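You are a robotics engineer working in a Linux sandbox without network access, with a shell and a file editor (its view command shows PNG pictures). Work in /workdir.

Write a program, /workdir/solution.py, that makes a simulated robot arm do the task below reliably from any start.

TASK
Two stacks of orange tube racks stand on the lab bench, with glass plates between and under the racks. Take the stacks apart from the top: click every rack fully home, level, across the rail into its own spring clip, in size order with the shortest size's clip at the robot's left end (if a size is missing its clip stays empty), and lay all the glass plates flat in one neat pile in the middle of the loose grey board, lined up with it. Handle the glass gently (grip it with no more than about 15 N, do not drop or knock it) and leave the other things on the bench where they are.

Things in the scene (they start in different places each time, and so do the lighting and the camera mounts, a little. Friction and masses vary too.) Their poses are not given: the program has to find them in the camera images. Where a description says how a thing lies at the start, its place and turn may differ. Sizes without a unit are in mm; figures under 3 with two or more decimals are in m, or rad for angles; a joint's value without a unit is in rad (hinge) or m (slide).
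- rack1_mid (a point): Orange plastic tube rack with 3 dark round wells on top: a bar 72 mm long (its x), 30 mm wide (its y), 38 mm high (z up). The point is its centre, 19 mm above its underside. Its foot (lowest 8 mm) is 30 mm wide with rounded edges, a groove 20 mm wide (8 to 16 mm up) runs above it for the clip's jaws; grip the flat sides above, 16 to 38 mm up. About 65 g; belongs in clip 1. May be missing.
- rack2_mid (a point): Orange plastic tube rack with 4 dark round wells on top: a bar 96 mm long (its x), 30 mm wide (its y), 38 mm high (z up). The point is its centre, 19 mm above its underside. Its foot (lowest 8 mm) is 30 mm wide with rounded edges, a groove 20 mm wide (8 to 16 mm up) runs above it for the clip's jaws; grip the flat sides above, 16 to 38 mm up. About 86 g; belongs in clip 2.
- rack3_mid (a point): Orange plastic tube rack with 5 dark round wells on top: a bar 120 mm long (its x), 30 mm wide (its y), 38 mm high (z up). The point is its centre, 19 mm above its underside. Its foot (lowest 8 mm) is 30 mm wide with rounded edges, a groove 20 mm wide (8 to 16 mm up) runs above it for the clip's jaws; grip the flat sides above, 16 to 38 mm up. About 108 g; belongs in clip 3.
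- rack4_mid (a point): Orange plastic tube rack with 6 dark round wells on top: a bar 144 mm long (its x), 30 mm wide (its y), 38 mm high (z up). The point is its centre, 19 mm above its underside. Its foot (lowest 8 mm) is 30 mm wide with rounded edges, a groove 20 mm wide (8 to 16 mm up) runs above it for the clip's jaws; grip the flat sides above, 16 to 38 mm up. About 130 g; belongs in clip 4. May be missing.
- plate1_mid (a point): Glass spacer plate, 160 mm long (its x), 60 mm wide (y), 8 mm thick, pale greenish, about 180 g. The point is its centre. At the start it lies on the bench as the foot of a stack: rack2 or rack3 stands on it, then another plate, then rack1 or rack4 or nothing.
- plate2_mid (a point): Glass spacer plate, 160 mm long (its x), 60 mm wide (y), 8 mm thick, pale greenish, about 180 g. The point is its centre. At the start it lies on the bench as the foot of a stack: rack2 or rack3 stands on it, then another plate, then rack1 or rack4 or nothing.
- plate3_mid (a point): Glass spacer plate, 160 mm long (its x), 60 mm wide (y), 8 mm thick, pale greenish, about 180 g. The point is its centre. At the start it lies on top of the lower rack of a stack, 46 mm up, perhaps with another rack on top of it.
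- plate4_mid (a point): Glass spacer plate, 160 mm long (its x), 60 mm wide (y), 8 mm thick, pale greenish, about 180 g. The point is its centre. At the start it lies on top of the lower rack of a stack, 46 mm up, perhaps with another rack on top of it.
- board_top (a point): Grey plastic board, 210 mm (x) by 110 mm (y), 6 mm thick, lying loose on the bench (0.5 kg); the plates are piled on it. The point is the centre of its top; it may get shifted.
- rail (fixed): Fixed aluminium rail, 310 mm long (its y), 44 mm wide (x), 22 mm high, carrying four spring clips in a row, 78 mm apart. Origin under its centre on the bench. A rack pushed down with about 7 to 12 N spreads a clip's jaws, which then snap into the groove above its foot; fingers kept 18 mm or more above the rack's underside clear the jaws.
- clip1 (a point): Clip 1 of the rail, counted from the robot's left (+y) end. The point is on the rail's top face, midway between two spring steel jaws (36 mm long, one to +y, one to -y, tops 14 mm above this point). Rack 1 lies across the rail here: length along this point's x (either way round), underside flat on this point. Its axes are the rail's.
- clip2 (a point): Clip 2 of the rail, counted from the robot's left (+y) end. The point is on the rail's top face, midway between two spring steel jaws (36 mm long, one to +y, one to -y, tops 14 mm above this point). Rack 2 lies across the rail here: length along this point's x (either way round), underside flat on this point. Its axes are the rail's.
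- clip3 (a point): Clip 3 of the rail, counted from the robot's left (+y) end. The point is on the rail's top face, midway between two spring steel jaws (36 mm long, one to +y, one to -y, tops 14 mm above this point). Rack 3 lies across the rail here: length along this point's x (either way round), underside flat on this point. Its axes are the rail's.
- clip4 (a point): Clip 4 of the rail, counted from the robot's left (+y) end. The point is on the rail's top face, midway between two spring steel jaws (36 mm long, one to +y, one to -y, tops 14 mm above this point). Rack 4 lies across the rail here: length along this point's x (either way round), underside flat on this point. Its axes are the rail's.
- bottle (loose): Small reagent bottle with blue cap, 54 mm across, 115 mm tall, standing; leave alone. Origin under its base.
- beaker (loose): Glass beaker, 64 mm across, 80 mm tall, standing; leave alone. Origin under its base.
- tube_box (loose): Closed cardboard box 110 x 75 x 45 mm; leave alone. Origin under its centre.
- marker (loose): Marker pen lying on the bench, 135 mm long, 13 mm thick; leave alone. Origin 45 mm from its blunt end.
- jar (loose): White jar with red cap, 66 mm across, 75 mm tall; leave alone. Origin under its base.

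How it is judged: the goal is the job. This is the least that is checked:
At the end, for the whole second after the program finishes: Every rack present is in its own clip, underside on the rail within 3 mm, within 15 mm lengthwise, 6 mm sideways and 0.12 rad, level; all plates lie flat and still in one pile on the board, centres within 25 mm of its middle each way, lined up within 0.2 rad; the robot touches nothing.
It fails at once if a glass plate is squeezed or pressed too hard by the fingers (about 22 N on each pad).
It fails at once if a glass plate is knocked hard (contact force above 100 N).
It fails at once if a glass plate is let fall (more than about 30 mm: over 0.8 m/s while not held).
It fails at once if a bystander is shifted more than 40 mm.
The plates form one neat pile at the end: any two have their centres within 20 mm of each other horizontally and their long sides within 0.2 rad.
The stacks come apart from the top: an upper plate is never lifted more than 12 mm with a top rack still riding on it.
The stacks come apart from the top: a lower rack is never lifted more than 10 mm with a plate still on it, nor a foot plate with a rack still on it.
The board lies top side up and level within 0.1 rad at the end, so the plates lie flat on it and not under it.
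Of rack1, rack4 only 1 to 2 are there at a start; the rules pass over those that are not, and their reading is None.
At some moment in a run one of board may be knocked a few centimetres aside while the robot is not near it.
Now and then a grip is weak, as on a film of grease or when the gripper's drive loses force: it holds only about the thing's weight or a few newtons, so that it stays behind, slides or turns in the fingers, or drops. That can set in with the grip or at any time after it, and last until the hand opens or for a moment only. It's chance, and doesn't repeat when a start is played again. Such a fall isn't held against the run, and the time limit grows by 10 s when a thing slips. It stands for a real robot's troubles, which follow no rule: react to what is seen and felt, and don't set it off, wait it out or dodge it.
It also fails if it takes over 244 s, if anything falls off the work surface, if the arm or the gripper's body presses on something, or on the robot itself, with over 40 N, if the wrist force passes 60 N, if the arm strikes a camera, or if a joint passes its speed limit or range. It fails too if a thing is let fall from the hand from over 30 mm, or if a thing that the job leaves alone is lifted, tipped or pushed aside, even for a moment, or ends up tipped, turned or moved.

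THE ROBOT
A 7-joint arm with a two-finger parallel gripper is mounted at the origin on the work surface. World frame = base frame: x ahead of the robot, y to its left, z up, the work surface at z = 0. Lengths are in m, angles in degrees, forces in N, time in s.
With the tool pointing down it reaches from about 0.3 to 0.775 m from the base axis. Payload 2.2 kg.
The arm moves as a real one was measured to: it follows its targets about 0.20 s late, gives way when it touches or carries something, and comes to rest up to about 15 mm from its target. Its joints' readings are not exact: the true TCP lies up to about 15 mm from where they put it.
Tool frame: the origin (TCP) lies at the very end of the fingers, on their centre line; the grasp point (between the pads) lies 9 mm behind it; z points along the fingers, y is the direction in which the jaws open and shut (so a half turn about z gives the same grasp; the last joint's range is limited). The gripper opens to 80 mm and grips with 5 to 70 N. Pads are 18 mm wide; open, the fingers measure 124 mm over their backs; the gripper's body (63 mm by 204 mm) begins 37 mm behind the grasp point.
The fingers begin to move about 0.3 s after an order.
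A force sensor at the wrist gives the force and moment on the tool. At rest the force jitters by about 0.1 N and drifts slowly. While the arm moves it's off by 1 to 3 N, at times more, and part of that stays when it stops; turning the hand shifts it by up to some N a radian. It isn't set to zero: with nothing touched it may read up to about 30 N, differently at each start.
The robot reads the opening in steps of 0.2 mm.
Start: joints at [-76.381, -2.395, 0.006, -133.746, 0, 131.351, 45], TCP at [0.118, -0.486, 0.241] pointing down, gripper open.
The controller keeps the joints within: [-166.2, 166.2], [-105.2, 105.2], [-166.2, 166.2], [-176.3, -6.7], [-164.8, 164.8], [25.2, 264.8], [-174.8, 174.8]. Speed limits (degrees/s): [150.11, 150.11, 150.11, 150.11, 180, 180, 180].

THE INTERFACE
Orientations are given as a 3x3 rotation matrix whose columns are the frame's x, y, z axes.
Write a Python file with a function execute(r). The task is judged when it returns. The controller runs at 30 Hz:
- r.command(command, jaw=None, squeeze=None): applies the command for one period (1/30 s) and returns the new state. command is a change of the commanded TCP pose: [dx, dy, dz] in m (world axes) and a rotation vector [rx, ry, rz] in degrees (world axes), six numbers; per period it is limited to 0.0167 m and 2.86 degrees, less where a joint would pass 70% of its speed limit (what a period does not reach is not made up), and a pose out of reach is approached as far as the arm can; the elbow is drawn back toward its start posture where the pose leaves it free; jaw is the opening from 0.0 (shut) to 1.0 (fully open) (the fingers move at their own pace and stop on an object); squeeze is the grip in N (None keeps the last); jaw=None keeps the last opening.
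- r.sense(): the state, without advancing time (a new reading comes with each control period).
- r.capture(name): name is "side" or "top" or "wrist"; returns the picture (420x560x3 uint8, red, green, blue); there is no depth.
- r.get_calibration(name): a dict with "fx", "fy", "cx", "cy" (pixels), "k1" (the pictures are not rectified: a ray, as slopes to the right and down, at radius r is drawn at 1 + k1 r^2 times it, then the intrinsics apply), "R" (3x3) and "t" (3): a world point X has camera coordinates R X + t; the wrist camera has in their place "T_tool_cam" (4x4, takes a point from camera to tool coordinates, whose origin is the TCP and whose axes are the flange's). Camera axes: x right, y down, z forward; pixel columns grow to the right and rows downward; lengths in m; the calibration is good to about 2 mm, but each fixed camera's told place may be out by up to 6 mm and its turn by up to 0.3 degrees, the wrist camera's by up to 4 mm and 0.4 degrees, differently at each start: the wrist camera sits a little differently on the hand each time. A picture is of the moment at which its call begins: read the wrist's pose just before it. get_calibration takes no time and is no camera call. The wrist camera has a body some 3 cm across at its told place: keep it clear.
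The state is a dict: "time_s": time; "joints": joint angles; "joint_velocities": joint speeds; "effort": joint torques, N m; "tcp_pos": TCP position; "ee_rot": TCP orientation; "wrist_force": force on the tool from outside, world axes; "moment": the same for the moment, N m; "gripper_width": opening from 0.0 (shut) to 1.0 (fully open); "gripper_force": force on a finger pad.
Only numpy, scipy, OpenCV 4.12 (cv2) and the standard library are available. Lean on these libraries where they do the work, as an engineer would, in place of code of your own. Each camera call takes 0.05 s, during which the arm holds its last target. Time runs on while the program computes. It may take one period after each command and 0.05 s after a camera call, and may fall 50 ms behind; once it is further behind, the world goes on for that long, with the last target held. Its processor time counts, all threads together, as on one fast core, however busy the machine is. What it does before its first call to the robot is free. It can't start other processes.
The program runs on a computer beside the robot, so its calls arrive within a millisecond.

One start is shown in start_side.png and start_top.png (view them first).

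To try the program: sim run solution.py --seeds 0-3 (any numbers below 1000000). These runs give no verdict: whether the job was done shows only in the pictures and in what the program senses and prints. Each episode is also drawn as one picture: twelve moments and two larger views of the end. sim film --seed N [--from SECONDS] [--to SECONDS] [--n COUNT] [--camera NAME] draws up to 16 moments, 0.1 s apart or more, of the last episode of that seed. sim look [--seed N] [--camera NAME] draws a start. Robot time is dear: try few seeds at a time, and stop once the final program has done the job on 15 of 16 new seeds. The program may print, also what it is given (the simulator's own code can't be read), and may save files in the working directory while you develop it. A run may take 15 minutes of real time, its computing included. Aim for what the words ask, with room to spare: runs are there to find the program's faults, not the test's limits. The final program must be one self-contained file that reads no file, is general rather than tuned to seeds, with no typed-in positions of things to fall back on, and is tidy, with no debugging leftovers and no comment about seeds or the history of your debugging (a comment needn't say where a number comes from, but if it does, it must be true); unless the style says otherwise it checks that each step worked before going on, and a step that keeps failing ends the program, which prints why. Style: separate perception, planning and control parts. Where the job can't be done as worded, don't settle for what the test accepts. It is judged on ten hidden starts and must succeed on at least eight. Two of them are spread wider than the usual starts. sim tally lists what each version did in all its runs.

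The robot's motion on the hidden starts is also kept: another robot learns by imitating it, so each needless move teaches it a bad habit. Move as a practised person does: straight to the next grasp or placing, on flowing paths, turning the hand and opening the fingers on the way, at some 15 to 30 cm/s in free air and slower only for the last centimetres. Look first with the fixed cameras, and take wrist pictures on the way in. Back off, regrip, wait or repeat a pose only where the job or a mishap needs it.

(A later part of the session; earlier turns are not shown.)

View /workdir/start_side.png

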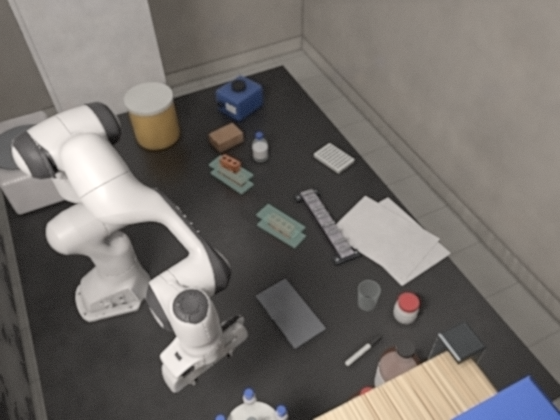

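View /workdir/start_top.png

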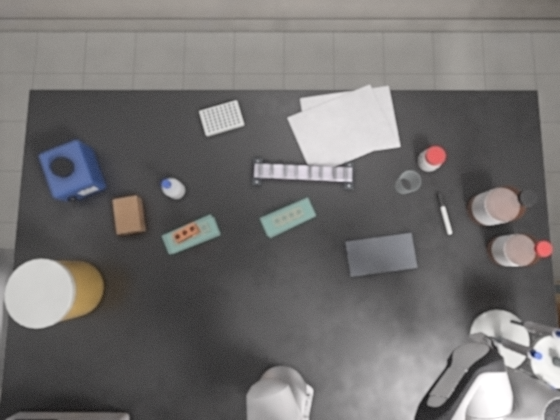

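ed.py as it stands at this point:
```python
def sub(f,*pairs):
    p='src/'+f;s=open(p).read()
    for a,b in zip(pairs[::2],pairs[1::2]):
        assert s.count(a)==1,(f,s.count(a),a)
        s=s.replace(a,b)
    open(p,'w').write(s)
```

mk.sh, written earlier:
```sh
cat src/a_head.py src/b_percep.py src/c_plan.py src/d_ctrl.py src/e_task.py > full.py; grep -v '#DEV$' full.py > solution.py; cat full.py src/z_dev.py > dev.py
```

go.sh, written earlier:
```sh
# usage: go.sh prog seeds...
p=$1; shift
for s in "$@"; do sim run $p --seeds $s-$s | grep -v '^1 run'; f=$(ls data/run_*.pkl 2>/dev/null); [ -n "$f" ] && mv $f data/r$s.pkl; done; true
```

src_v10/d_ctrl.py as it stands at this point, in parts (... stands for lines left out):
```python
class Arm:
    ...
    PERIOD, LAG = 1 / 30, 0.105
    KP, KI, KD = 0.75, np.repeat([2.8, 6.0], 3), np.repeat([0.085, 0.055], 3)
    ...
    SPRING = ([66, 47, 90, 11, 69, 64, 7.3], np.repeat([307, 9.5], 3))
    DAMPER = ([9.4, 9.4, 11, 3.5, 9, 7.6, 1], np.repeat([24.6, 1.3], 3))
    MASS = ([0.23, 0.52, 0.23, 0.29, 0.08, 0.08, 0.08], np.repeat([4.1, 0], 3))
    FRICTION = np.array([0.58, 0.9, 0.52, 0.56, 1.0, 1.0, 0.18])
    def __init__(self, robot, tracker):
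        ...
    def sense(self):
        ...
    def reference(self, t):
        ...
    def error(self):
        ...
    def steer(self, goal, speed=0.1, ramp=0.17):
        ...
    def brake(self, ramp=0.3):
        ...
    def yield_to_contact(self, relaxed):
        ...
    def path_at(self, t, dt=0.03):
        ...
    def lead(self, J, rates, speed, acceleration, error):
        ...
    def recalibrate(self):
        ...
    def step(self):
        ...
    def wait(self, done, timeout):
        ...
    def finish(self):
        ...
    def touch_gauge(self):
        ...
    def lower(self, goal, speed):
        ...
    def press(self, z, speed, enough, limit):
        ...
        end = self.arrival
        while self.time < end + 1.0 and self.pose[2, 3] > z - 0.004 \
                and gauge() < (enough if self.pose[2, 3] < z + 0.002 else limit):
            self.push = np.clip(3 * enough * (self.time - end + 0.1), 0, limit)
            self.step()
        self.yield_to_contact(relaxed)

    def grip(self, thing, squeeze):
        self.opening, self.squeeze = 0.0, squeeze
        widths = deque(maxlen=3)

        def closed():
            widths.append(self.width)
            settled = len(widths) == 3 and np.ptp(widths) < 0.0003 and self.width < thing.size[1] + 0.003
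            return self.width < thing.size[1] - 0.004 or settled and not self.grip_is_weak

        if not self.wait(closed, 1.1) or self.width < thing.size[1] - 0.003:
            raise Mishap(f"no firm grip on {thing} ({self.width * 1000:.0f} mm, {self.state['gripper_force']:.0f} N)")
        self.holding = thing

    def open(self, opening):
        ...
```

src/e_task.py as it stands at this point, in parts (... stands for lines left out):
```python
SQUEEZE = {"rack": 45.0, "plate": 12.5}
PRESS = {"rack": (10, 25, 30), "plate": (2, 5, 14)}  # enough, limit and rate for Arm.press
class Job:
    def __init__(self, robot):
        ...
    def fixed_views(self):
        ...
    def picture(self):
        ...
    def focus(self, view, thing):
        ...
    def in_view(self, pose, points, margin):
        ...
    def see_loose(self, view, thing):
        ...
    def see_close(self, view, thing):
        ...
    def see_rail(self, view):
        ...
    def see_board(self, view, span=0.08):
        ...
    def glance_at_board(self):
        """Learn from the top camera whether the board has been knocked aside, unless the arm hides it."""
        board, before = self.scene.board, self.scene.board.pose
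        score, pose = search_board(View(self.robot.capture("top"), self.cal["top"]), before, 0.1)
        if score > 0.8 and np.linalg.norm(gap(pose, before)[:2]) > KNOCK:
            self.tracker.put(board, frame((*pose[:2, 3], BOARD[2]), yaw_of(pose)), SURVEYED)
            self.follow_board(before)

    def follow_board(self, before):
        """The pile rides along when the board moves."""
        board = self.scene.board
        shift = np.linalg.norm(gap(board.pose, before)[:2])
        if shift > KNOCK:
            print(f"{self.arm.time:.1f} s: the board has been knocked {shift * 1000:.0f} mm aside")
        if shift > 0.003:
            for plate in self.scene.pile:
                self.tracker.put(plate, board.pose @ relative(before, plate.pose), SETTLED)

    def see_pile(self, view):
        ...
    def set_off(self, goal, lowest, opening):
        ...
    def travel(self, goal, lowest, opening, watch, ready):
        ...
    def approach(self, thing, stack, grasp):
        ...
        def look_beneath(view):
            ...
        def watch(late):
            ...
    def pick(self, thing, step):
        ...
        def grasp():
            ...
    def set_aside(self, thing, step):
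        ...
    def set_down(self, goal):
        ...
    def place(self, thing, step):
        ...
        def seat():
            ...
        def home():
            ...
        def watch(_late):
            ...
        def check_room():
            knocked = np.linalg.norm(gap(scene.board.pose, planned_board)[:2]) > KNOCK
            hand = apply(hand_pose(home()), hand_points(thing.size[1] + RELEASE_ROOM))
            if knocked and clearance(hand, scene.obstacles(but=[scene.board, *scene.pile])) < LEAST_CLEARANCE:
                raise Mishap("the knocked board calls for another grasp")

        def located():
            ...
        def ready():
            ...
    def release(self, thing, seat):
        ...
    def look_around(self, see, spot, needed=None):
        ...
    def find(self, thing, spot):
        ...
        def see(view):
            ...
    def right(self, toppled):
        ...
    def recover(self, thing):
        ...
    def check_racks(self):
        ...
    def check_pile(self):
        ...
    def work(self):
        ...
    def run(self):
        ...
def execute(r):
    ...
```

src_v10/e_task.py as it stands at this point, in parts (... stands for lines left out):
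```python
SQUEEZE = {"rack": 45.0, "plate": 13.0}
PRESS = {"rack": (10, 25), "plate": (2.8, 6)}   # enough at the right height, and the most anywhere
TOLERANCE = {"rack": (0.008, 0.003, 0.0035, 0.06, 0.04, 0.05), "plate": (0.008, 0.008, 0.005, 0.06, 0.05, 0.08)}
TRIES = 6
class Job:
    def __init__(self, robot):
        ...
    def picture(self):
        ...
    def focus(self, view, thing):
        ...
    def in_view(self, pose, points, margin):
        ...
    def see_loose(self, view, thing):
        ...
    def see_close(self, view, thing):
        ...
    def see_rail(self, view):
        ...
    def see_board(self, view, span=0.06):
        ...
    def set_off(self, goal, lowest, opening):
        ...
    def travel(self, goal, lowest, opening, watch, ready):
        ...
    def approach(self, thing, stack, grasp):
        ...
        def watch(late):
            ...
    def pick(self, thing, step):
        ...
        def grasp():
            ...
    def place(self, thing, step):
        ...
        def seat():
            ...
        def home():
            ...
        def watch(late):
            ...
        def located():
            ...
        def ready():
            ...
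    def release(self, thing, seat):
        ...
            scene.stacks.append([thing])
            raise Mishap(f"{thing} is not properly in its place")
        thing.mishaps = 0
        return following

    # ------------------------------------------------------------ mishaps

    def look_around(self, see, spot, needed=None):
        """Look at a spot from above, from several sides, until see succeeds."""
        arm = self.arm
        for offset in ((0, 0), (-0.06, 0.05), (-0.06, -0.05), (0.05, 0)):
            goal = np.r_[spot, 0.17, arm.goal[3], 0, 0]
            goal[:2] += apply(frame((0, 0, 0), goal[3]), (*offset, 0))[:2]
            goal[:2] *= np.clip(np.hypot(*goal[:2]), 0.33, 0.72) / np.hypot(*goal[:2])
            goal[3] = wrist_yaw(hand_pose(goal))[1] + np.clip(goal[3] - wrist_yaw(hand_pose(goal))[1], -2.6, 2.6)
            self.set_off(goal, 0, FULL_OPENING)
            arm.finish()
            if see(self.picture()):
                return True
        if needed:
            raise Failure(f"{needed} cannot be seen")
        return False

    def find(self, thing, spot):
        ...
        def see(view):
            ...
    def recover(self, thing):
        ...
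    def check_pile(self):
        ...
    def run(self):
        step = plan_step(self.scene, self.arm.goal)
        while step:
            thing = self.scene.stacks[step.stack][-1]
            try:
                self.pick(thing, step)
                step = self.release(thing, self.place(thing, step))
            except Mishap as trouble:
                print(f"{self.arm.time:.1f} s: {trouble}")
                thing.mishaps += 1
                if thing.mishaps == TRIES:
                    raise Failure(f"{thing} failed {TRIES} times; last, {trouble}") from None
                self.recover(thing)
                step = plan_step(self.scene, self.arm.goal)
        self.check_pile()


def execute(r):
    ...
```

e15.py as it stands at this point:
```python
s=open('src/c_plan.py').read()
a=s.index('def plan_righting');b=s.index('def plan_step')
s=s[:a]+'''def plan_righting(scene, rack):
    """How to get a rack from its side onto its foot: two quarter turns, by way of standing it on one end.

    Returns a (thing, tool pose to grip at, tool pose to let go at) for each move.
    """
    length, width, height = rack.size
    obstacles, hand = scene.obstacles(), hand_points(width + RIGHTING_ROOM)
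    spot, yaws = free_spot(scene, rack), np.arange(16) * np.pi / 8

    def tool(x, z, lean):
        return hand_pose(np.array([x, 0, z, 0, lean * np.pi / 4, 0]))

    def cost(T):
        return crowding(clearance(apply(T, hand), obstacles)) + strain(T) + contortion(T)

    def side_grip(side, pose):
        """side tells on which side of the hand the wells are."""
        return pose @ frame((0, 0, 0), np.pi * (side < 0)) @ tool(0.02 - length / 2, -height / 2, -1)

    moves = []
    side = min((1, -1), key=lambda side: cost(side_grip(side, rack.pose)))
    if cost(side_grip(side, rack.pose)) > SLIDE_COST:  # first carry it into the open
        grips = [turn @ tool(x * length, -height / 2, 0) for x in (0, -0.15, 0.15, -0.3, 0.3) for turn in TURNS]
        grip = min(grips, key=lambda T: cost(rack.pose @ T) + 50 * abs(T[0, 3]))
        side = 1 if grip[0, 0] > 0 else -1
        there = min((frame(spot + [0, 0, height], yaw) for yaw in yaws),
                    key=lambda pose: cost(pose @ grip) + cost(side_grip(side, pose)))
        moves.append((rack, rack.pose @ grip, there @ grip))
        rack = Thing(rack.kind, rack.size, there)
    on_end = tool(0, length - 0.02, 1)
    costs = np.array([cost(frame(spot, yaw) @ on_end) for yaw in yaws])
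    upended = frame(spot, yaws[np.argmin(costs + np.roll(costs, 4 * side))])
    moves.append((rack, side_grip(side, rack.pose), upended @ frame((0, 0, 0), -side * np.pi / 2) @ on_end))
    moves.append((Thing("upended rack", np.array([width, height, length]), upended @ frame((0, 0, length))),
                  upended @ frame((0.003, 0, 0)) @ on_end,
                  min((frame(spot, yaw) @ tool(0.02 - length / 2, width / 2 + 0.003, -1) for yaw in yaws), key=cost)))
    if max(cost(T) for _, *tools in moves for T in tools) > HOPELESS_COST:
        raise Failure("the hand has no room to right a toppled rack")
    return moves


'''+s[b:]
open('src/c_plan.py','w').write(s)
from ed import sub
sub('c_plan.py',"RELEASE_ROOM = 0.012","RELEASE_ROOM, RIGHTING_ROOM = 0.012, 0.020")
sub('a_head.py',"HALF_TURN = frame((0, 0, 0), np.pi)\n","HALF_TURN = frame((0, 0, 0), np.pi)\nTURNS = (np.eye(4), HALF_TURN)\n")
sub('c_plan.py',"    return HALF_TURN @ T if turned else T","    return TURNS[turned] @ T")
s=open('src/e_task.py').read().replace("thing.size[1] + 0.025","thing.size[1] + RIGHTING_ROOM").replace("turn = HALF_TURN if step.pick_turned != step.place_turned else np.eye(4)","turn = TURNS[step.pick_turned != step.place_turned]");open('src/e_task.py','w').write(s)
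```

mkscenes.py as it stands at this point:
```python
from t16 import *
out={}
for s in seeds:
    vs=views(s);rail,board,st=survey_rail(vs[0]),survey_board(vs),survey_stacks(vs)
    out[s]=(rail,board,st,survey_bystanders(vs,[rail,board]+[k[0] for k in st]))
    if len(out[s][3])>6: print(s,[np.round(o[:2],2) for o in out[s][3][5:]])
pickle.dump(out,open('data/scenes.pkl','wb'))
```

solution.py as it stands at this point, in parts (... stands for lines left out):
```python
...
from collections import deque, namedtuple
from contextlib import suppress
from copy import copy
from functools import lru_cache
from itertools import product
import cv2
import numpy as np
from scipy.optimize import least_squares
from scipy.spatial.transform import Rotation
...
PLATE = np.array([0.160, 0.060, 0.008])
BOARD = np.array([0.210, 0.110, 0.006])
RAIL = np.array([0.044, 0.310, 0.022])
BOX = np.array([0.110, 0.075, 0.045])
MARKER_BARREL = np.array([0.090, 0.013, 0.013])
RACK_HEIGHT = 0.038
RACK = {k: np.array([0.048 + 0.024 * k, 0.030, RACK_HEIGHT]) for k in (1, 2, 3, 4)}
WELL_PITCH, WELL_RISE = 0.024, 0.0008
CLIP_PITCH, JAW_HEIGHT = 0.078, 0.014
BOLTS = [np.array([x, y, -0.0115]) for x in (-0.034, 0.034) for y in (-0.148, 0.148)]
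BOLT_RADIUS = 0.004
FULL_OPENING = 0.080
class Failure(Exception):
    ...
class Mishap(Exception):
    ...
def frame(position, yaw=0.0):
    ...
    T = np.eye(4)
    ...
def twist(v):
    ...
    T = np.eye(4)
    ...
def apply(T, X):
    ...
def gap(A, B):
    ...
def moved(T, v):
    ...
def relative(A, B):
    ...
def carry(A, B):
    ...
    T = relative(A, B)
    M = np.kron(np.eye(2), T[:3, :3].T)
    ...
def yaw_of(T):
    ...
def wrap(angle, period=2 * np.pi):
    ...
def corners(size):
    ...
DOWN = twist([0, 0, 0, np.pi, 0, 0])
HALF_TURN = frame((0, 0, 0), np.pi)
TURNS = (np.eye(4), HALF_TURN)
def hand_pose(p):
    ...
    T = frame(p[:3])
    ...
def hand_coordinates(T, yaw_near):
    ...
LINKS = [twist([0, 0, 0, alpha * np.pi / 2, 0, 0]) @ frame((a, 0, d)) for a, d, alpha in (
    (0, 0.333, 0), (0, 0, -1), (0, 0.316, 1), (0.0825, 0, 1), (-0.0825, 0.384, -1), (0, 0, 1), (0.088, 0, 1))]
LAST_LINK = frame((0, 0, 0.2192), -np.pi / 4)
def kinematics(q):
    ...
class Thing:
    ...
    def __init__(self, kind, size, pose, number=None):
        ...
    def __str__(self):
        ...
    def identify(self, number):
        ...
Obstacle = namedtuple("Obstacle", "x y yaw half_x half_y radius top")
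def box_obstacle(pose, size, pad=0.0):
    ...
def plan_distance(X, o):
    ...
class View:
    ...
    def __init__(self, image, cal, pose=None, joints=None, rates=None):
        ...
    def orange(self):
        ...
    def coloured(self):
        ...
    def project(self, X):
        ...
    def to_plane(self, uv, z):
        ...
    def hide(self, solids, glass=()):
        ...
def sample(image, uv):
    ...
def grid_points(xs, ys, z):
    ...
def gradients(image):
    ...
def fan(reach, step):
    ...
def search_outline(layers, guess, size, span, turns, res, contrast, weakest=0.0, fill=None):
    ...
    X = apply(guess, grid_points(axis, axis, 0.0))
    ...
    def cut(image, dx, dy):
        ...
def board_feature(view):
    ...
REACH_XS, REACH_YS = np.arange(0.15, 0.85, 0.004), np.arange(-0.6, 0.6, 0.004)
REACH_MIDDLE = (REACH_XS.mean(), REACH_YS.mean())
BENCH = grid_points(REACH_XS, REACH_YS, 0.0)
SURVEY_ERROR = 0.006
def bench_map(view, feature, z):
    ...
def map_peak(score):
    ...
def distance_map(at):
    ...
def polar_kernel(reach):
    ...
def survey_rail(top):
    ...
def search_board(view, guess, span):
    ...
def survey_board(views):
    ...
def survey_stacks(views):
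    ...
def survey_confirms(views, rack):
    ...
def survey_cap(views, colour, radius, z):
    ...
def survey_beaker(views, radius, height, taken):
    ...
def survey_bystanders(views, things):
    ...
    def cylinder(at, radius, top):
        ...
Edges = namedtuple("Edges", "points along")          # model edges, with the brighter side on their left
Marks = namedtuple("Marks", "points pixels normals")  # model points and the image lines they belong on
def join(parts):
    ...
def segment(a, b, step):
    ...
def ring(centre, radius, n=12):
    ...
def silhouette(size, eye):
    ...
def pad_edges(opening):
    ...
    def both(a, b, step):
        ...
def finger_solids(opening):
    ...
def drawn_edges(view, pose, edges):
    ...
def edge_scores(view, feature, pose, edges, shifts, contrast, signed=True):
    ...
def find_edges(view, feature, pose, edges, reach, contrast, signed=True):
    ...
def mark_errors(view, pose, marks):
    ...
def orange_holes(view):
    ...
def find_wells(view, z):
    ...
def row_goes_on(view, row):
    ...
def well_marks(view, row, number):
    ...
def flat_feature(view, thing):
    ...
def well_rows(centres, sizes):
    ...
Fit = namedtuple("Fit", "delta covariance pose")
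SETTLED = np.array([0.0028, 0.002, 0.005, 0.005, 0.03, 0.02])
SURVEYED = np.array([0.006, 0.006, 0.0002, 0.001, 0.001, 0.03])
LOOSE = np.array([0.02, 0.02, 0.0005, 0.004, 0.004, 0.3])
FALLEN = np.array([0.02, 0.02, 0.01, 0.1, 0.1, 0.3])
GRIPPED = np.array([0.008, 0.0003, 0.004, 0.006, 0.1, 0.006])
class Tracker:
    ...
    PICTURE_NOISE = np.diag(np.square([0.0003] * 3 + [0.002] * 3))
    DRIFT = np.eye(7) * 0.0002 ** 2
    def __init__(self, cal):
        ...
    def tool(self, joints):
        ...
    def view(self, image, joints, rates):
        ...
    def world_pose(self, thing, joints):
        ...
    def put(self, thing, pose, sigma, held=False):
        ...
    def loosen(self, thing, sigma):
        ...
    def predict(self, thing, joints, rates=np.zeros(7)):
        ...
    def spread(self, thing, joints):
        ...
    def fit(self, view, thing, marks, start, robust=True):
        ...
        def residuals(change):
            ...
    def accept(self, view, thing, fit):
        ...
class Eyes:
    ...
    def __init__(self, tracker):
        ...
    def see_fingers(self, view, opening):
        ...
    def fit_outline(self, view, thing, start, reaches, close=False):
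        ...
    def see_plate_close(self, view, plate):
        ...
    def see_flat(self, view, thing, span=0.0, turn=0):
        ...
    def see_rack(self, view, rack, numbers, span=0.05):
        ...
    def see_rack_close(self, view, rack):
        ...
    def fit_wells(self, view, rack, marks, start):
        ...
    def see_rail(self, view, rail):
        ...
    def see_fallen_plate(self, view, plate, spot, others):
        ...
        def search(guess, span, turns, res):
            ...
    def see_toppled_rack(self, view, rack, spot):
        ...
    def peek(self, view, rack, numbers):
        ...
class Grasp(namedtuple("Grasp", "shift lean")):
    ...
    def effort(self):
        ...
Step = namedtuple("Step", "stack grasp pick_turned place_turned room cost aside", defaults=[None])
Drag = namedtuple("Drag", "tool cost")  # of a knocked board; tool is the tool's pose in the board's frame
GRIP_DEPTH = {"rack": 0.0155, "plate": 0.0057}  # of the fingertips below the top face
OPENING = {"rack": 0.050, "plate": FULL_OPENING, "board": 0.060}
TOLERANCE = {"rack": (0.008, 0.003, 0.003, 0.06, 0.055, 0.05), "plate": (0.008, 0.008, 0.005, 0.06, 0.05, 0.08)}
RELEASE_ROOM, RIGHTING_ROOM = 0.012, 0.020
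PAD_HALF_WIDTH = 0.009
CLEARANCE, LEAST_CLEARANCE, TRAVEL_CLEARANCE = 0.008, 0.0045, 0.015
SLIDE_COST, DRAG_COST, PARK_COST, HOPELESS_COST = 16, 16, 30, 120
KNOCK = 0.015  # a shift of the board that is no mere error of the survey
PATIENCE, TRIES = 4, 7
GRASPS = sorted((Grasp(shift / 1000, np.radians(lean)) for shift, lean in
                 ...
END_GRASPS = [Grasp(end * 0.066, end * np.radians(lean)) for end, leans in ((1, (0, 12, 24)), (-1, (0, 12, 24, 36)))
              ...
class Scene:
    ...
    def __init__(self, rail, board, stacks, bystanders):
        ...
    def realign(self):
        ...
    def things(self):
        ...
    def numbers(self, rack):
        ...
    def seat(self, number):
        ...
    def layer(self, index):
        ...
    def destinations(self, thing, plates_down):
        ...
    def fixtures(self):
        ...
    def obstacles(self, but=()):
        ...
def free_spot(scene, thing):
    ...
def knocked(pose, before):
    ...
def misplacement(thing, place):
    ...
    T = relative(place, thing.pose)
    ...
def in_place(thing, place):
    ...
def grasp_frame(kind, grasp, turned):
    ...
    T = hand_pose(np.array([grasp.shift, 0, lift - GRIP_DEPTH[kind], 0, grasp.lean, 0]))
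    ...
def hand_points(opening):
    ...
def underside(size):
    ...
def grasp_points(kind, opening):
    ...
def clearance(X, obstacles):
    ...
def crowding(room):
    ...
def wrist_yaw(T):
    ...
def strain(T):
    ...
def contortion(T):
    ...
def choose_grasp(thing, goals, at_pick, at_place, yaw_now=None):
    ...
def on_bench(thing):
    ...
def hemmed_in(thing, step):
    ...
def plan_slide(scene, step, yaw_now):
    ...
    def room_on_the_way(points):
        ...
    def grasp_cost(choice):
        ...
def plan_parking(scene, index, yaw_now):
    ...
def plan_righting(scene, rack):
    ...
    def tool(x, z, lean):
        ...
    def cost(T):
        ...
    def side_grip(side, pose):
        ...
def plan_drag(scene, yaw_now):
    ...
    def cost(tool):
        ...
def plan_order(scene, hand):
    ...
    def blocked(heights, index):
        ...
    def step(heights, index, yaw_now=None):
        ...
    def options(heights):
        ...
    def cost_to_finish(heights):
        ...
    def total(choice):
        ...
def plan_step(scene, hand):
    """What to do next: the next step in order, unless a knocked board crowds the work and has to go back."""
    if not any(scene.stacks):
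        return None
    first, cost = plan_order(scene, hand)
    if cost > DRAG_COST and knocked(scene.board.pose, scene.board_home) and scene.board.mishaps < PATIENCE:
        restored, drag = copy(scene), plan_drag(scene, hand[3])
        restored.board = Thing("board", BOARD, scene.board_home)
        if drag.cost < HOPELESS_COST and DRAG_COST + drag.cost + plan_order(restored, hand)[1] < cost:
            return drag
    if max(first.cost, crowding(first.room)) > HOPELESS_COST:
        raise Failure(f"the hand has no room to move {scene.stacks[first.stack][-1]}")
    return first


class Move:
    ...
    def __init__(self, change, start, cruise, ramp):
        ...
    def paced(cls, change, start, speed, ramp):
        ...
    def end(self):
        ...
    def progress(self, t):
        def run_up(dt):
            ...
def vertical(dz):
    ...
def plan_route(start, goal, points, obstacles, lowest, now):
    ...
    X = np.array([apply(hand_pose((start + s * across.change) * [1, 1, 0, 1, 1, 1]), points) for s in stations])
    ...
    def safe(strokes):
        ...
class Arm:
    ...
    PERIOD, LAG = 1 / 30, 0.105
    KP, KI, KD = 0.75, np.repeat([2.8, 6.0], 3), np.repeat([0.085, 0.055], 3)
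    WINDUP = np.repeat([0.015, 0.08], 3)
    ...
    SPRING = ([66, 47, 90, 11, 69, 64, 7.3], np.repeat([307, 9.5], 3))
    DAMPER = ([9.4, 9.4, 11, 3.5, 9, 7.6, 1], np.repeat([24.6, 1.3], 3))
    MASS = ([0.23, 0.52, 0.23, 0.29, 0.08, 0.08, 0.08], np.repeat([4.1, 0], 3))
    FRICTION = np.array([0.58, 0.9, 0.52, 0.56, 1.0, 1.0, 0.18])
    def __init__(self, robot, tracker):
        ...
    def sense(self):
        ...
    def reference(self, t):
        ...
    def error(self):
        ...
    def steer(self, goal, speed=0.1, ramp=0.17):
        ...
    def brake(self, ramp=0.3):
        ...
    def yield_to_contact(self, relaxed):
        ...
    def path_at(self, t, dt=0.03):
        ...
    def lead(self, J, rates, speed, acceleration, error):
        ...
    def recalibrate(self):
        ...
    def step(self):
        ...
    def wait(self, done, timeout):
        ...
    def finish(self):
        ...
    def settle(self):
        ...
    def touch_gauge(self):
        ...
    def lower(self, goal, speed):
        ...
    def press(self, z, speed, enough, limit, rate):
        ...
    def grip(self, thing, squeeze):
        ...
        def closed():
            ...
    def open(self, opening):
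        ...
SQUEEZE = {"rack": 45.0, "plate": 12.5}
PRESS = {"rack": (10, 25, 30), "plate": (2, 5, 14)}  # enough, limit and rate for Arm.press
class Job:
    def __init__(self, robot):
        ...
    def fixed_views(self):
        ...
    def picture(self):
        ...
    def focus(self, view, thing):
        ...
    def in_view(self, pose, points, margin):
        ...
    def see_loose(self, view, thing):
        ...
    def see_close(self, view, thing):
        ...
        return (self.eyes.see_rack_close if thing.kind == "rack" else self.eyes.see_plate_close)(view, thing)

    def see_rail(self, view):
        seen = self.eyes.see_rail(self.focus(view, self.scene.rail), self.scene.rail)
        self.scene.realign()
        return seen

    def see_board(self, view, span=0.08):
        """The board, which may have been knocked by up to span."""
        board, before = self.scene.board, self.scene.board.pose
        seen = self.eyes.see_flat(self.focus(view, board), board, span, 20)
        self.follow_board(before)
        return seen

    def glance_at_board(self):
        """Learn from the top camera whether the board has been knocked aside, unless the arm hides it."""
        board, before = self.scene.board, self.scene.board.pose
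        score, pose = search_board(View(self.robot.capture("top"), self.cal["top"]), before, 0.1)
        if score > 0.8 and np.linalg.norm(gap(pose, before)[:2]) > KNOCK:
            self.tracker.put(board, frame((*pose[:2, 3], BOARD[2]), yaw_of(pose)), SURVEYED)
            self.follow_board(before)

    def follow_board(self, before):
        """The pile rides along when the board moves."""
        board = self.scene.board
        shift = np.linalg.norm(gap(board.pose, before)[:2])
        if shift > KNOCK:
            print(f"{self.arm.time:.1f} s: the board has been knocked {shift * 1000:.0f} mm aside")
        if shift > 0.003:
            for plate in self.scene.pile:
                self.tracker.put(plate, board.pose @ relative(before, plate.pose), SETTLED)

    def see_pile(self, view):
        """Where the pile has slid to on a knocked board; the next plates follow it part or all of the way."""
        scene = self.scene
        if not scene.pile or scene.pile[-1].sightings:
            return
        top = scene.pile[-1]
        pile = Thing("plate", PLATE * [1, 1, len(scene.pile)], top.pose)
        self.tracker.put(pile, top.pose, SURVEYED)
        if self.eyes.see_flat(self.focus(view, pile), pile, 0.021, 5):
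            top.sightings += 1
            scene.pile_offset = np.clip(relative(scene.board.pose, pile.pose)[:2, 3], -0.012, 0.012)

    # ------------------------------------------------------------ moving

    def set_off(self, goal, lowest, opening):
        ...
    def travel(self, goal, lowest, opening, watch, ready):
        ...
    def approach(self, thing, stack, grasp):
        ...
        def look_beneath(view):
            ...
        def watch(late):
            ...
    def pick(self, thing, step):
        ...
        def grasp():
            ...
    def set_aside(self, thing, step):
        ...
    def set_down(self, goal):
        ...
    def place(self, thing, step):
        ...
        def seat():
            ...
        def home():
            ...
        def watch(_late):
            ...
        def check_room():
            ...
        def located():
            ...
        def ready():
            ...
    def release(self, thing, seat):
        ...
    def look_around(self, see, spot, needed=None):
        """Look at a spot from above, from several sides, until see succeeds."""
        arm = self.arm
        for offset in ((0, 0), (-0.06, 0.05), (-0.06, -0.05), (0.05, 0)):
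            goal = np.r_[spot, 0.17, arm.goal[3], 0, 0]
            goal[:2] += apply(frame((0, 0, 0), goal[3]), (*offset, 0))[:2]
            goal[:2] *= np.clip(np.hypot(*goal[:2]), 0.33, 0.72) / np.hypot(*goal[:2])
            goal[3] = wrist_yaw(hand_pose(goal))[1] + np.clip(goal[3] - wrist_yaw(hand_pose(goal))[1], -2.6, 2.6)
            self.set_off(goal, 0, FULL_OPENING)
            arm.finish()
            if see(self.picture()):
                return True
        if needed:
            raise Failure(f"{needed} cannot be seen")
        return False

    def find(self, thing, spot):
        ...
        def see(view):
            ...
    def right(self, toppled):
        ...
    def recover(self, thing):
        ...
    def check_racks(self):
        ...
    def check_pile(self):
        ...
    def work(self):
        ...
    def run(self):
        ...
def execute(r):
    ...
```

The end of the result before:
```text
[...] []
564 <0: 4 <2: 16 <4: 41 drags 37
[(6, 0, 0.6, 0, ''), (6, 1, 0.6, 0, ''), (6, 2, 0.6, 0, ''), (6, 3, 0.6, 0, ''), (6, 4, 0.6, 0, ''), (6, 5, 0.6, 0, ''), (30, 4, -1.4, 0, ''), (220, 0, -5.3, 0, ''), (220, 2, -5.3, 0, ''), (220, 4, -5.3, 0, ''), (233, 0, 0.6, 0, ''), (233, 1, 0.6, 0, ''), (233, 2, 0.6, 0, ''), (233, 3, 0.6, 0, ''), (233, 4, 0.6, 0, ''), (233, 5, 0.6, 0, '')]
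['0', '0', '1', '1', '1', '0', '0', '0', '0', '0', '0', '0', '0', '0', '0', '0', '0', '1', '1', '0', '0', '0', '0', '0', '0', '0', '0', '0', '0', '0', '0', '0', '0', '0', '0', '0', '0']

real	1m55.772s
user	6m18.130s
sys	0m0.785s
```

```bash
cd /workdir && python - <<'E'
from ed import sub
sub('d_ctrl.py','''    def grip(self, thing, squeeze):''','''    def drag(self, goal, force):
        """With the fingertips resting on something, bear down with the given force and draw it to goal."""
        gauge, relaxed, level = self.touch_gauge(), self.integral.copy(), self.goal[2]

        def bear_down(wanted, done, timeout):
            deadline = self.time + timeout
            while not done() and self.time < deadline:
                self.push = np.clip(self.push + 0.12 * (wanted - gauge()), -force, 1.6 * force)
                self.integral[2] = relaxed[2]
                self.step()

        bear_down(force, lambda: gauge() > 0.85 * force, 1.5)
        self.steer(np.r_[goal[:2], level, goal[3:]], 0.06, 0.5)
        bear_down(force, lambda: self.time > self.arrival and np.linalg.norm(self.error()[:2]) < 0.004,
                  self.arrival - self.time + 1.0)
        self.integral[3:] = relaxed[3:]
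        self.yield_to_contact(relaxed)

    def grip(self, thing, squeeze):''')
sub('e_task.py',
'''PRESS = {''','''DRAG_FORCE = 20.0
PRESS = {''',
'''        if score > 0.8 and np.linalg.norm(gap(pose, before)[:2]) > KNOCK:''','''        if score > 0.8 and knocked(pose, before):''',
'''            print(f"{self.arm.time:.1f} s: the board has been knocked {shift * 1000:.0f} mm aside")''',
'''            print(f"{self.arm.time:.1f} s: the board has moved by {shift * 1000:.0f} mm")''',
'''            knocked = np.linalg.norm(gap(scene.board.pose, planned_board)[:2]) > KNOCK
            hand = apply(hand_pose(home()), hand_points(thing.size[1] + RELEASE_ROOM))
            if knocked and clearance(hand, scene.obstacles(but=[scene.board, *scene.pile])) < LEAST_CLEARANCE:
                raise Mishap("the knocked board calls for another grasp")
''','''            if knocked(scene.board.pose, planned_board):
                hand = apply(hand_pose(home()), hand_points(thing.size[1] + RELEASE_ROOM))
                points = np.vstack([hand, apply(seat(), underside(thing.size))])
                if clearance(points, scene.obstacles(but=[scene.board, *scene.pile])) < LEAST_CLEARANCE:
                    raise Mishap("the knocked board leaves too little room")
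''',
'''    def look_around(self, see, spot, needed=None):''','''    def fetch_board(self, drag):
        """Draw a knocked board back with the fingertips, and see where it has got to."""
        arm, scene, board = self.arm, self.scene, self.scene.board
        yaw = wrist_yaw(board.pose @ drag.tool)[0]
        self.tracker.put(board, board.pose, SURVEYED)

        def margin(pose):
            return hand_coordinates(pose @ drag.tool, yaw)

        def watch(_late):
            if np.linalg.norm(arm.error()[:2]) > 0.06 or board.sightings > 1:
                return False
            self.see_board(self.picture(), 0.02)
            return True

        def look():
            self.look_around(self.see_board, board.pose[:2, 3], "the board")

        for _ in range(2):
            self.travel(lambda: margin(board.pose) + vertical(0.05), 0.13, OPENING["board"], watch,
                        lambda: board.sightings)
            if board.sightings:
                break
            look()
        with suppress(Mishap):
            arm.lower(margin(board.pose) + vertical(0.008), 0.07)
            arm.press(BOARD[2], 0.025, *PRESS["plate"])
            arm.drag(margin(scene.board_home), DRAG_FORCE)
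        before = board.pose
        self.tracker.put(board, frame((*apply(arm.pose, apply(np.linalg.inv(drag.tool), (0, 0, 0)))[:2], BOARD[2]),
                                      yaw_of(arm.pose @ np.linalg.inv(drag.tool))), SURVEYED)
        self.follow_board(before)
        board.mishaps += 1
        look()

    def look_around(self, see, spot, needed=None):''',
'''        while step:
            thing =''','''        while step:
            if isinstance(step, Drag):
                self.fetch_board(step)
                step = plan_step(self.scene, self.arm.goal)
                continue
            thing =''')
E
sh mk.sh; sh go.sh dev.py 315
```

```text
seed 315: ran (76.94 s, 1.43 s of it while the program computed)
  peaks (forces smoothed over 0.04 s; joint_speed as a share of its limit): {'wrist_N': 22.31, 'joint_speed': 0.57}
  printed:
        True 0.004 [0. 0.] (0, 0) 8 0
    rack 4 8.4 True [-0.7  0.4 -0.9  0.4  2.2  0.3] [-0.5  0.4 -0.4  0.4  2.2  0.7]
    12.0 s: the board has moved by 70 mm
    12.0 s: the knocked board leaves too little room
    18.5 s: the board has moved by 70 mm
        True 0.012 [0. 0.] (1, 1) 8 0
    plate 26.7 True [-0.2 -0.1 -0.1  0.2  0.4  1.2] [-0.2 -0.1 -0.   0.2 -4.9  1.6]
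        True 0.003 [0.01 0.42] (1, 1) 8 4
    rack 1 34.1 True [0.2 0.5 0.5 0.5 0.5 1.8] [0.6 0.9 0.5 0.5 9.6 1.3]
        True 0.002 [0. 0.] (1, 1) 8 1
    plate 41.1 True [-0.5 -0.2  0.4  0.8  1.8 -0.5] [-0.7 -0.2  0.3  0.8 -4.8 -0.7]
        True 0.002 [0. 0.] (1, 0) 8 1
    rack 3 48.6 True [ 1.6 -0.6 -2.2  0.8 -4.6 -0.2] [  0.6  -0.6  -1.5   0.8 -15.5   6.6]
        True 0.001 [0. 0.] (1, 1) 8 1
    plate 55.8 True [ 0.3 -0.4 -0.4 -0.5 -2.1 -0.5] [-0.1 -0.4 -0.8 -0.5 -1.1 -3.8]
        True 0.010 [0. 0.] (1, 1) 8 1
    rack 2 63.1 True [ 0.1 -0.1  0.5  0.4 -0.1  0.8] [ 1.4 -0.  -0.3  0.4 -4.   3.3]
    67.0 s: plate slipped out of the fingers
        True 0.002 [0. 0.] (1, 1) 8 0
    plate 73.7 True [-0.3 -0.3  0.2  0.7  1.2 -1.5] [ 0.1 -0.2  0.   0.7 -1.6 -1.4]
    pile [ 0.3 -0.3 32.   0.9 -3.5 -2. ]
    Done after 75 s.
seed 315 drawn, picture: /workdir/pics/film_136_315.png
```

```bash
cd /workdir && python an.py 315 pie 11 22 | cut -c1-120
```

View /workdir/pics/p.png

View /workdir/pics/i.png

```text
16 12.57 see_plate_close plate True 11ms [(array([ 525.03, -192.95,   52.93]), -80.3)] [ 0.21  0.61  0.06  0.19  1.46 -0
17 14.39 see_flat board True 22ms [(array([587.36,  59.59,   5.95]), -80.2)] [ 0.29  0.54 -0.03  0.16  1.56 -0.77 -0.67]
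18 14.61 see_flat board True 11ms [(array([587.65,  58.21,   5.96]), -80.1)] [ 0.17  0.61  0.15  0.18  1.3  -0.71 -0.58]
19 20.36 see_flat board True 23ms [(array([524.95,  77.88,   5.97]), -77.2)] [ 0.23  0.6   0.08  0.21  1.35 -0.74 -0.61]
20 21.44 see_flat plate True 31ms [(array([ 526.03, -193.57,   57.53]), -80.7)] [ 0.2   0.59  0.11  0.17  1.38 -0.69 -0.
20 21.44 see_fingers  True 8ms [] [ 0.2   0.59  0.11  0.17  1.38 -0.69 -0.63] [ 0.58  0.25 -1.43  4.96  3.13 -0.86]
21 21.66 see_flat plate True 15ms [(array([ 525.34, -194.05,   56.24]), -80.6)] [ 0.26  0.54  0.05  0.13  1.45 -0.72 -0.
21 21.66 see_fingers  True 7ms [] [ 0.26  0.54  0.05  0.13  1.45 -0.72 -0.58] [ 0.53  0.22 -1.45  4.56  3.53 -0.8 ]
22 21.88 see_flat plate True 15ms [(array([ 524.69, -193.48,   55.41]), -80.5)] [ 0.38  0.48 -0.08  0.09  1.59 -0.79 -0.
22 21.88 see_fingers  True 3ms [] [ 0.38  0.48 -0.08  0.09  1.59 -0.79 -0.62] [ 0.42  0.18 -1.54  3.97  4.75 -0.81]
8 pictures
```

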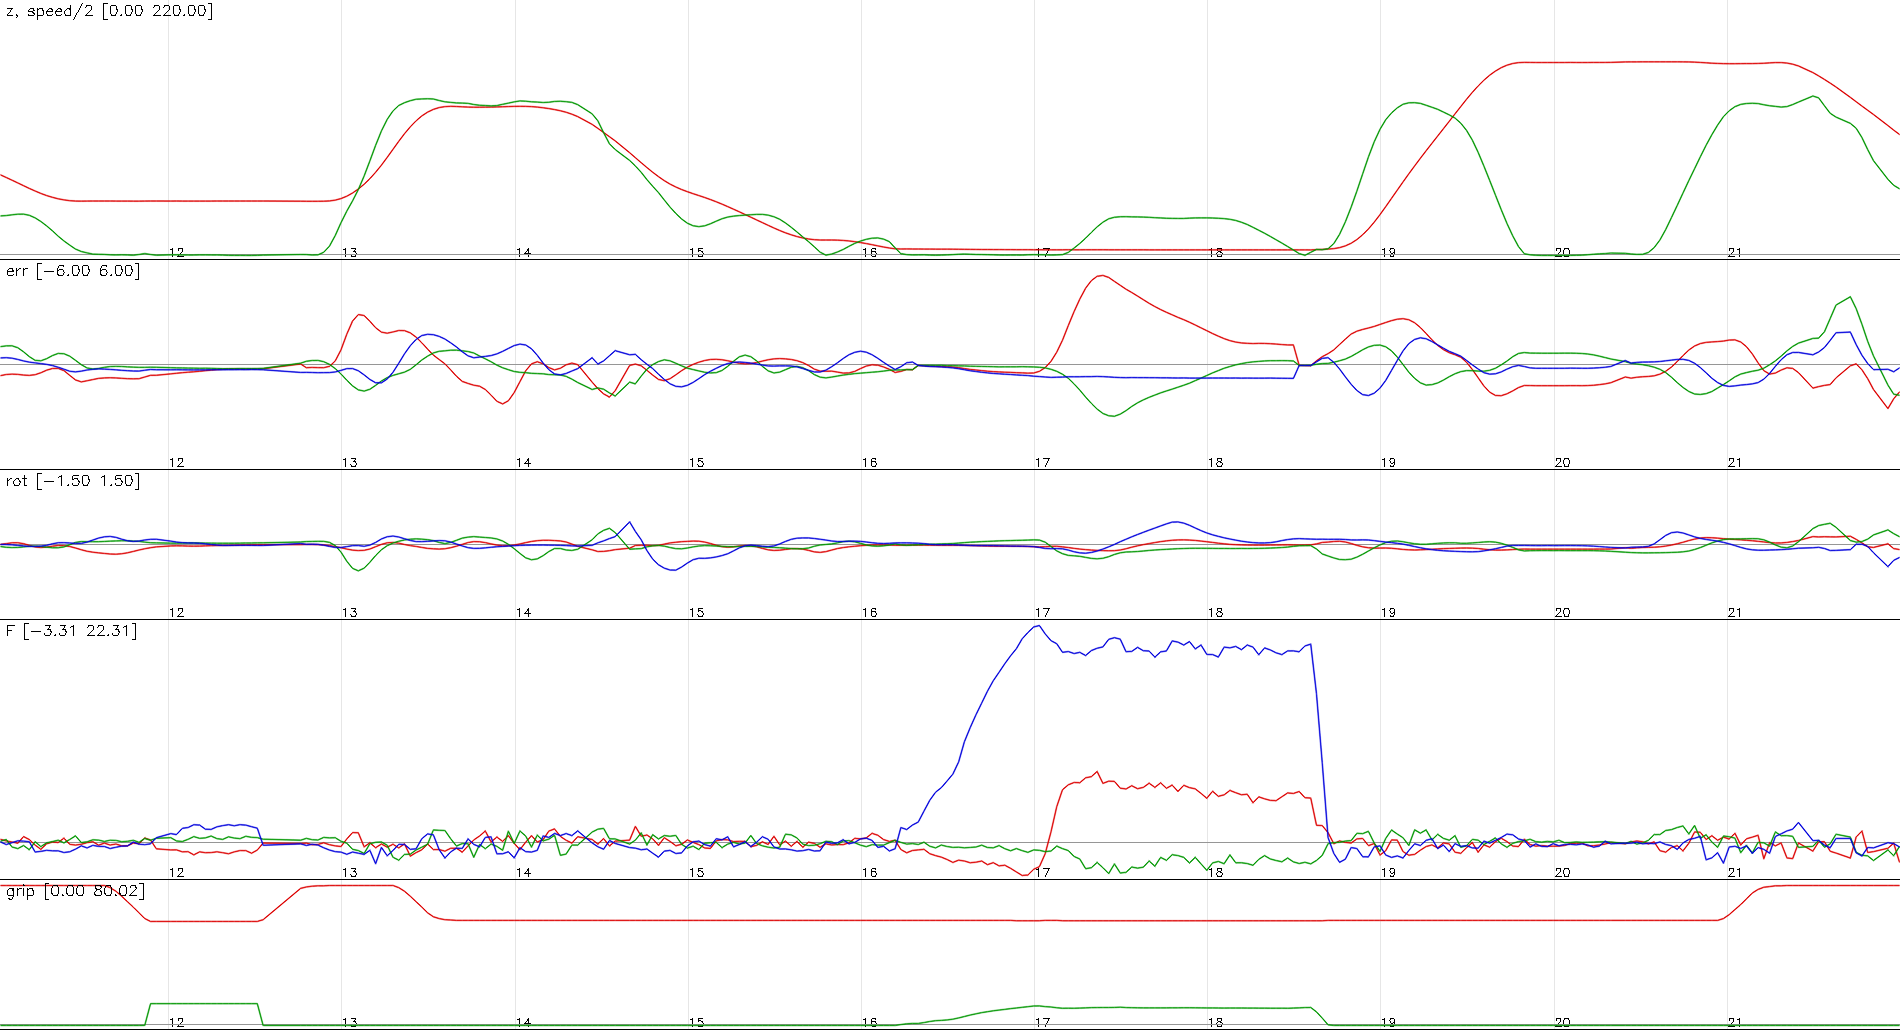

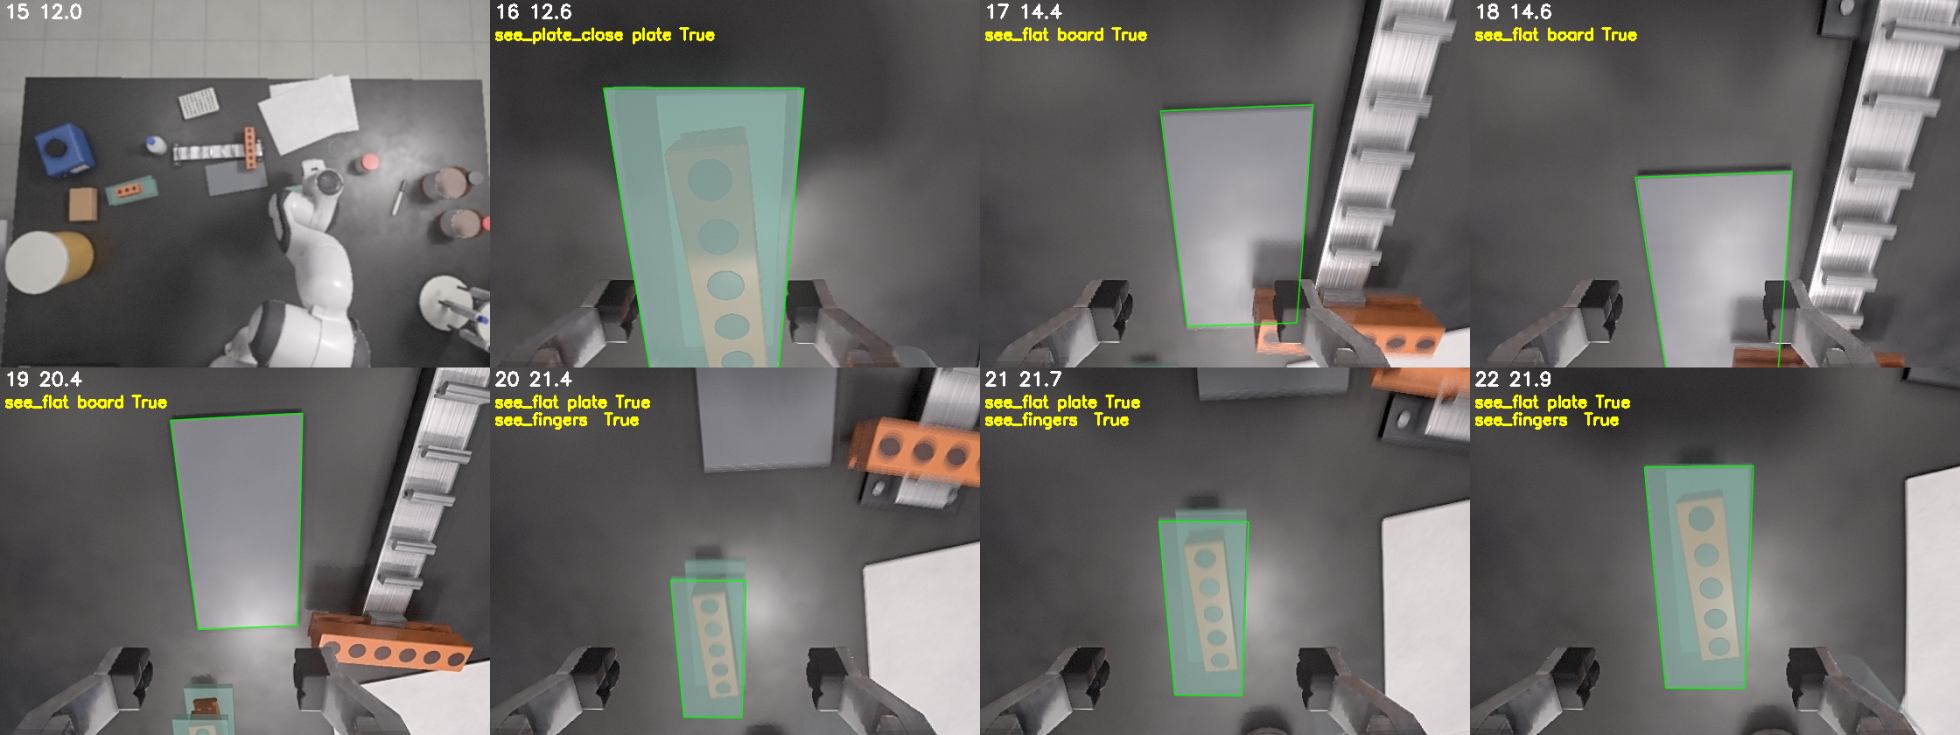

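```bash
cd /workdir && python - <<'E'
from ed import sub
s=open('src/e_task.py').read()
a=s.index('    def fetch_board');b=s.index('    def look_around')
s=s[:a]+'''    def fetch_board(self, drag):
        """Draw a knocked board back with the fingertips, and see where it has got to."""
        arm, scene, board = self.arm, self.scene, self.scene.board
        if board.mishaps == PATIENCE:
            raise Failure("the knocked board could not be drawn back")
        board.mishaps += 1
        print(f"{arm.time:.1f} s: drawing the board back")
        yaw = wrist_yaw(board.pose @ drag.tool)[0]
        self.tracker.put(board, board.pose, SURVEYED)

        def margin(pose):
            return hand_coordinates(pose @ drag.tool, yaw)

        def watch(_late):
            due = np.linalg.norm(arm.error()[:2]) < 0.06 and board.sightings < 2
            if due:
                self.see_board(self.picture(), 0.02)
            return due

        self.travel(lambda: margin(board.pose) + vertical(0.05), 0.13, OPENING["board"], watch, lambda: board.sightings)
        if board.sightings:
            with suppress(Mishap):
                arm.lower(margin(board.pose) + vertical(0.008), 0.07)
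                arm.press(BOARD[2], 0.025, *PRESS["plate"])
                arm.drag(margin(scene.board_home), DRAG_FORCE)
                self.move_board(arm.pose @ np.linalg.inv(drag.tool))
        self.look_around(self.see_board, board.pose[:2, 3], "the board")

'''+s[b:]
a=s.index('    def see_board');b=s.index('    def see_pile')
s=s[:a]+'''    def see_board(self, view, span=0.08):
        """The board, which may have been knocked by up to span."""
        board, before = self.scene.board, self.scene.board.pose
        seen = self.eyes.see_flat(self.focus(view, board), board, span, 20)
        self.report_knock(board.pose, before)
        self.carry_pile(before)
        return seen

    def glance_at_board(self):
        """Learn from the top camera whether the board has been knocked aside, unless the arm hides it."""
        before = self.scene.board.pose
        score, pose = search_board(View(self.robot.capture("top"), self.cal["top"]), before, 0.1)
        if score > 0.8 and knocked(pose, before):
            self.report_knock(pose, before)
            self.move_board(pose)

    def report_knock(self, pose, before):
        if knocked(pose, before):
            shift = 1000 * np.linalg.norm(gap(pose, before)[:2])
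            print(f"{self.arm.time:.1f} s: the board has been knocked {shift:.0f} mm aside")

    def move_board(self, pose):
        """Take the board to lie flat near pose from now on."""
        board, before = self.scene.board, self.scene.board.pose
        self.tracker.put(board, frame((*pose[:2, 3], BOARD[2]), yaw_of(pose)), SURVEYED)
        self.carry_pile(before)

    def carry_pile(self, before):
        """The pile rides along when the board moves."""
        board = self.scene.board
        if np.linalg.norm(gap(board.pose, before)[:2]) > 0.003:
            for plate in self.scene.pile:
                self.tracker.put(plate, board.pose @ relative(before, plate.pose), SETTLED)

'''+s[b:]
open('src/e_task.py','w').write(s)
sub('e_task.py','''            self.set_off(goal, 0, FULL_OPENING)
            arm.finish()
''','''            self.set_off(goal, 0, FULL_OPENING)
            arm.wait(lambda: np.abs(arm.error()).max() < 0.005, arm.arrival + arm.LAG - arm.time)
''')
sub('c_plan.py',' and scene.board.mishaps < PATIENCE:',':')
E
sh mk.sh; awk 'length>120{print FNR": "length}' solution.py
cat dev.py - > dev4.py <<'E'
_ps = plan_step
def plan_step(scene, hand):
    if len(scene.pile) == 3 and not scene.board.mishaps:
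        scene.board_home = frame((-0.045, 0.01, 0)) @ scene.board.pose @ frame((0, 0, 0), 0.1)
        return plan_drag(scene, hand[3])
    return _ps(scene, hand)
E
sh go.sh dev4.py 308; python an.py 308 pi 0 99
python - <<'E'
from solution import *
import pickle
rail,board,st,by=pickle.load(open('data/scenes.pkl','rb'))[220]
sc=Scene(rail,board,st,by);hand=np.array([.12,-.49,.24,-1.33,0,0])
while any(sc.stacks):
    p=plan_step(sc,hand);q=sc.stacks[p.stack];t=q.pop();print(p.stack,t,np.round(p.grasp,2),round(p.room*1e3),round(p.cost),p.aside)
    if p.aside is not None: t.pose=frame(p.aside)@t.pose;t.set_downs+=1;sc.stacks.append([t]);continue
    if len(q)==2:q[1].identify((2,3)[p.stack])
    t.pose=sc.destinations(t,len(sc.pile))[0];print('    ',[round(float(clearance(apply(t.pose,underside(t.size)),[box_obstacle(o.pose,o.size)]))*1e3) for o in sc.things()]);(sc.pile if t.kind=='plate' else sc.clipped).append(t)
E
```

```text
seed 308: ran (72.07 s, 1.05 s of it while the program computed)
  peaks (forces smoothed over 0.04 s; joint_speed as a share of its limit): {'wrist_N': 21.12, 'joint_speed': 0.62}
  printed:
        True 0.012 [0. 0.] (0, 0) 8 1
    rack 1 8.6 True [-0.4  0.4 -0.8 -0.1  2.7 -0.3] [-0.2  0.5 -0.2 -0.1  4.4  1.3]
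        True 0.010 [0. 0.] (1, 1) 8 1
    rack 4 17.0 True [-0.6  0.  -0.7 -2.1  2.4  1.3] [-0.4  0.1 -0.3 -2.1 -0.1  3. ]
    20.1 s: the board has been knocked 53 mm aside
        True 0.001 [0. 0.] (1, 0) 8 1
    plate 23.2 True [-0.  -0.   0.7  1.2  0.7 -0.5] [-0.2 -0.   0.4  1.2 -0.6 -0.9]
        True 0.001 [0. 0.] (1, 0) 8 0
    plate 30.5 True [-0.5 -0.5 -0.4 -0.8  2.3 -1.6] [-0.2 -0.5 -0.6 -0.8  0.8 -1.1]
        True 0.009 [0. 0.] (1, 1) 8 1
    rack 2 38.3 True [ 0.4 -0.5  0.3 -1.7 -0.5  1. ] [ 1.3 -0.4  0.5 -1.7 10.9  3.6]
        True 0.012 [0. 0.] (1, 1) 8 1
    rack 3 45.4 True [-1.5 -0.4 -2.8  0.2  6.6 -1.7] [-1.2 -0.4  0.5  0.2  6.3  0.1]
        True 0.003 [0.01 0.  ] (1, 0) 8 2
    plate 51.8 True [ 0.4  0.2  0.5  1.6  0.8 -0.2] [-0.1  0.2  0.3  1.5  0.1 -0.7]
    51.8 s: drawing the board back
    62.2 s: plate slipped out of the fingers
    pile slid [ 1.50626771 -1.90047974]
        True 0.049 [0.   0.21] (1, 0) 7 2
    plate 69.0 True [ 0.2 -0.3  0.1 -1.2  1.7  3.5] [-0.2 -0.4 -0.2 -1.2  0.5  0.2]
    pile [ 2.7 -2.1 31.8  0.7  2.9 -1. ]
    Done after 70 s.
seed 308 drawn, picture: /workdir/pics/film_137_308.png
74 pictures
1 rack 4 [0. 0.] 8 0 [-0.16895976 -0.07674351 -0.054     ]
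0 rack 1 [0. 0.] 8 1 None
     [8, 8, 8, 8, 8, 8, 8]
0 plate [0. 0.] 8 1 None
     [8, 8, 8, 8, 8, 8, 8]
0 rack 2 [0. 0.] 8 0 None
     [8, 8, 8, 8, 8, 8, 8]
1 plate [0. 0.] 8 1 None
     [8, 8, 8, 8, 8, 8, 0]
1 rack 3 [0. 0.] 8 0 None
     [8, 8, 8, 8, 8, 8, 8]
2 rack 4 [0. 0.] 8 0 None
     [8, 8, 8, 8, 8, 8, 8]
1 plate [-0.02 -0.21] -5 16 None
     [8, 8, 8, 8, 8, 8, 0]
0 plate [0. 0.] 8 1 None
     [8, 8, 8, 8, 8, 8, 0]
```

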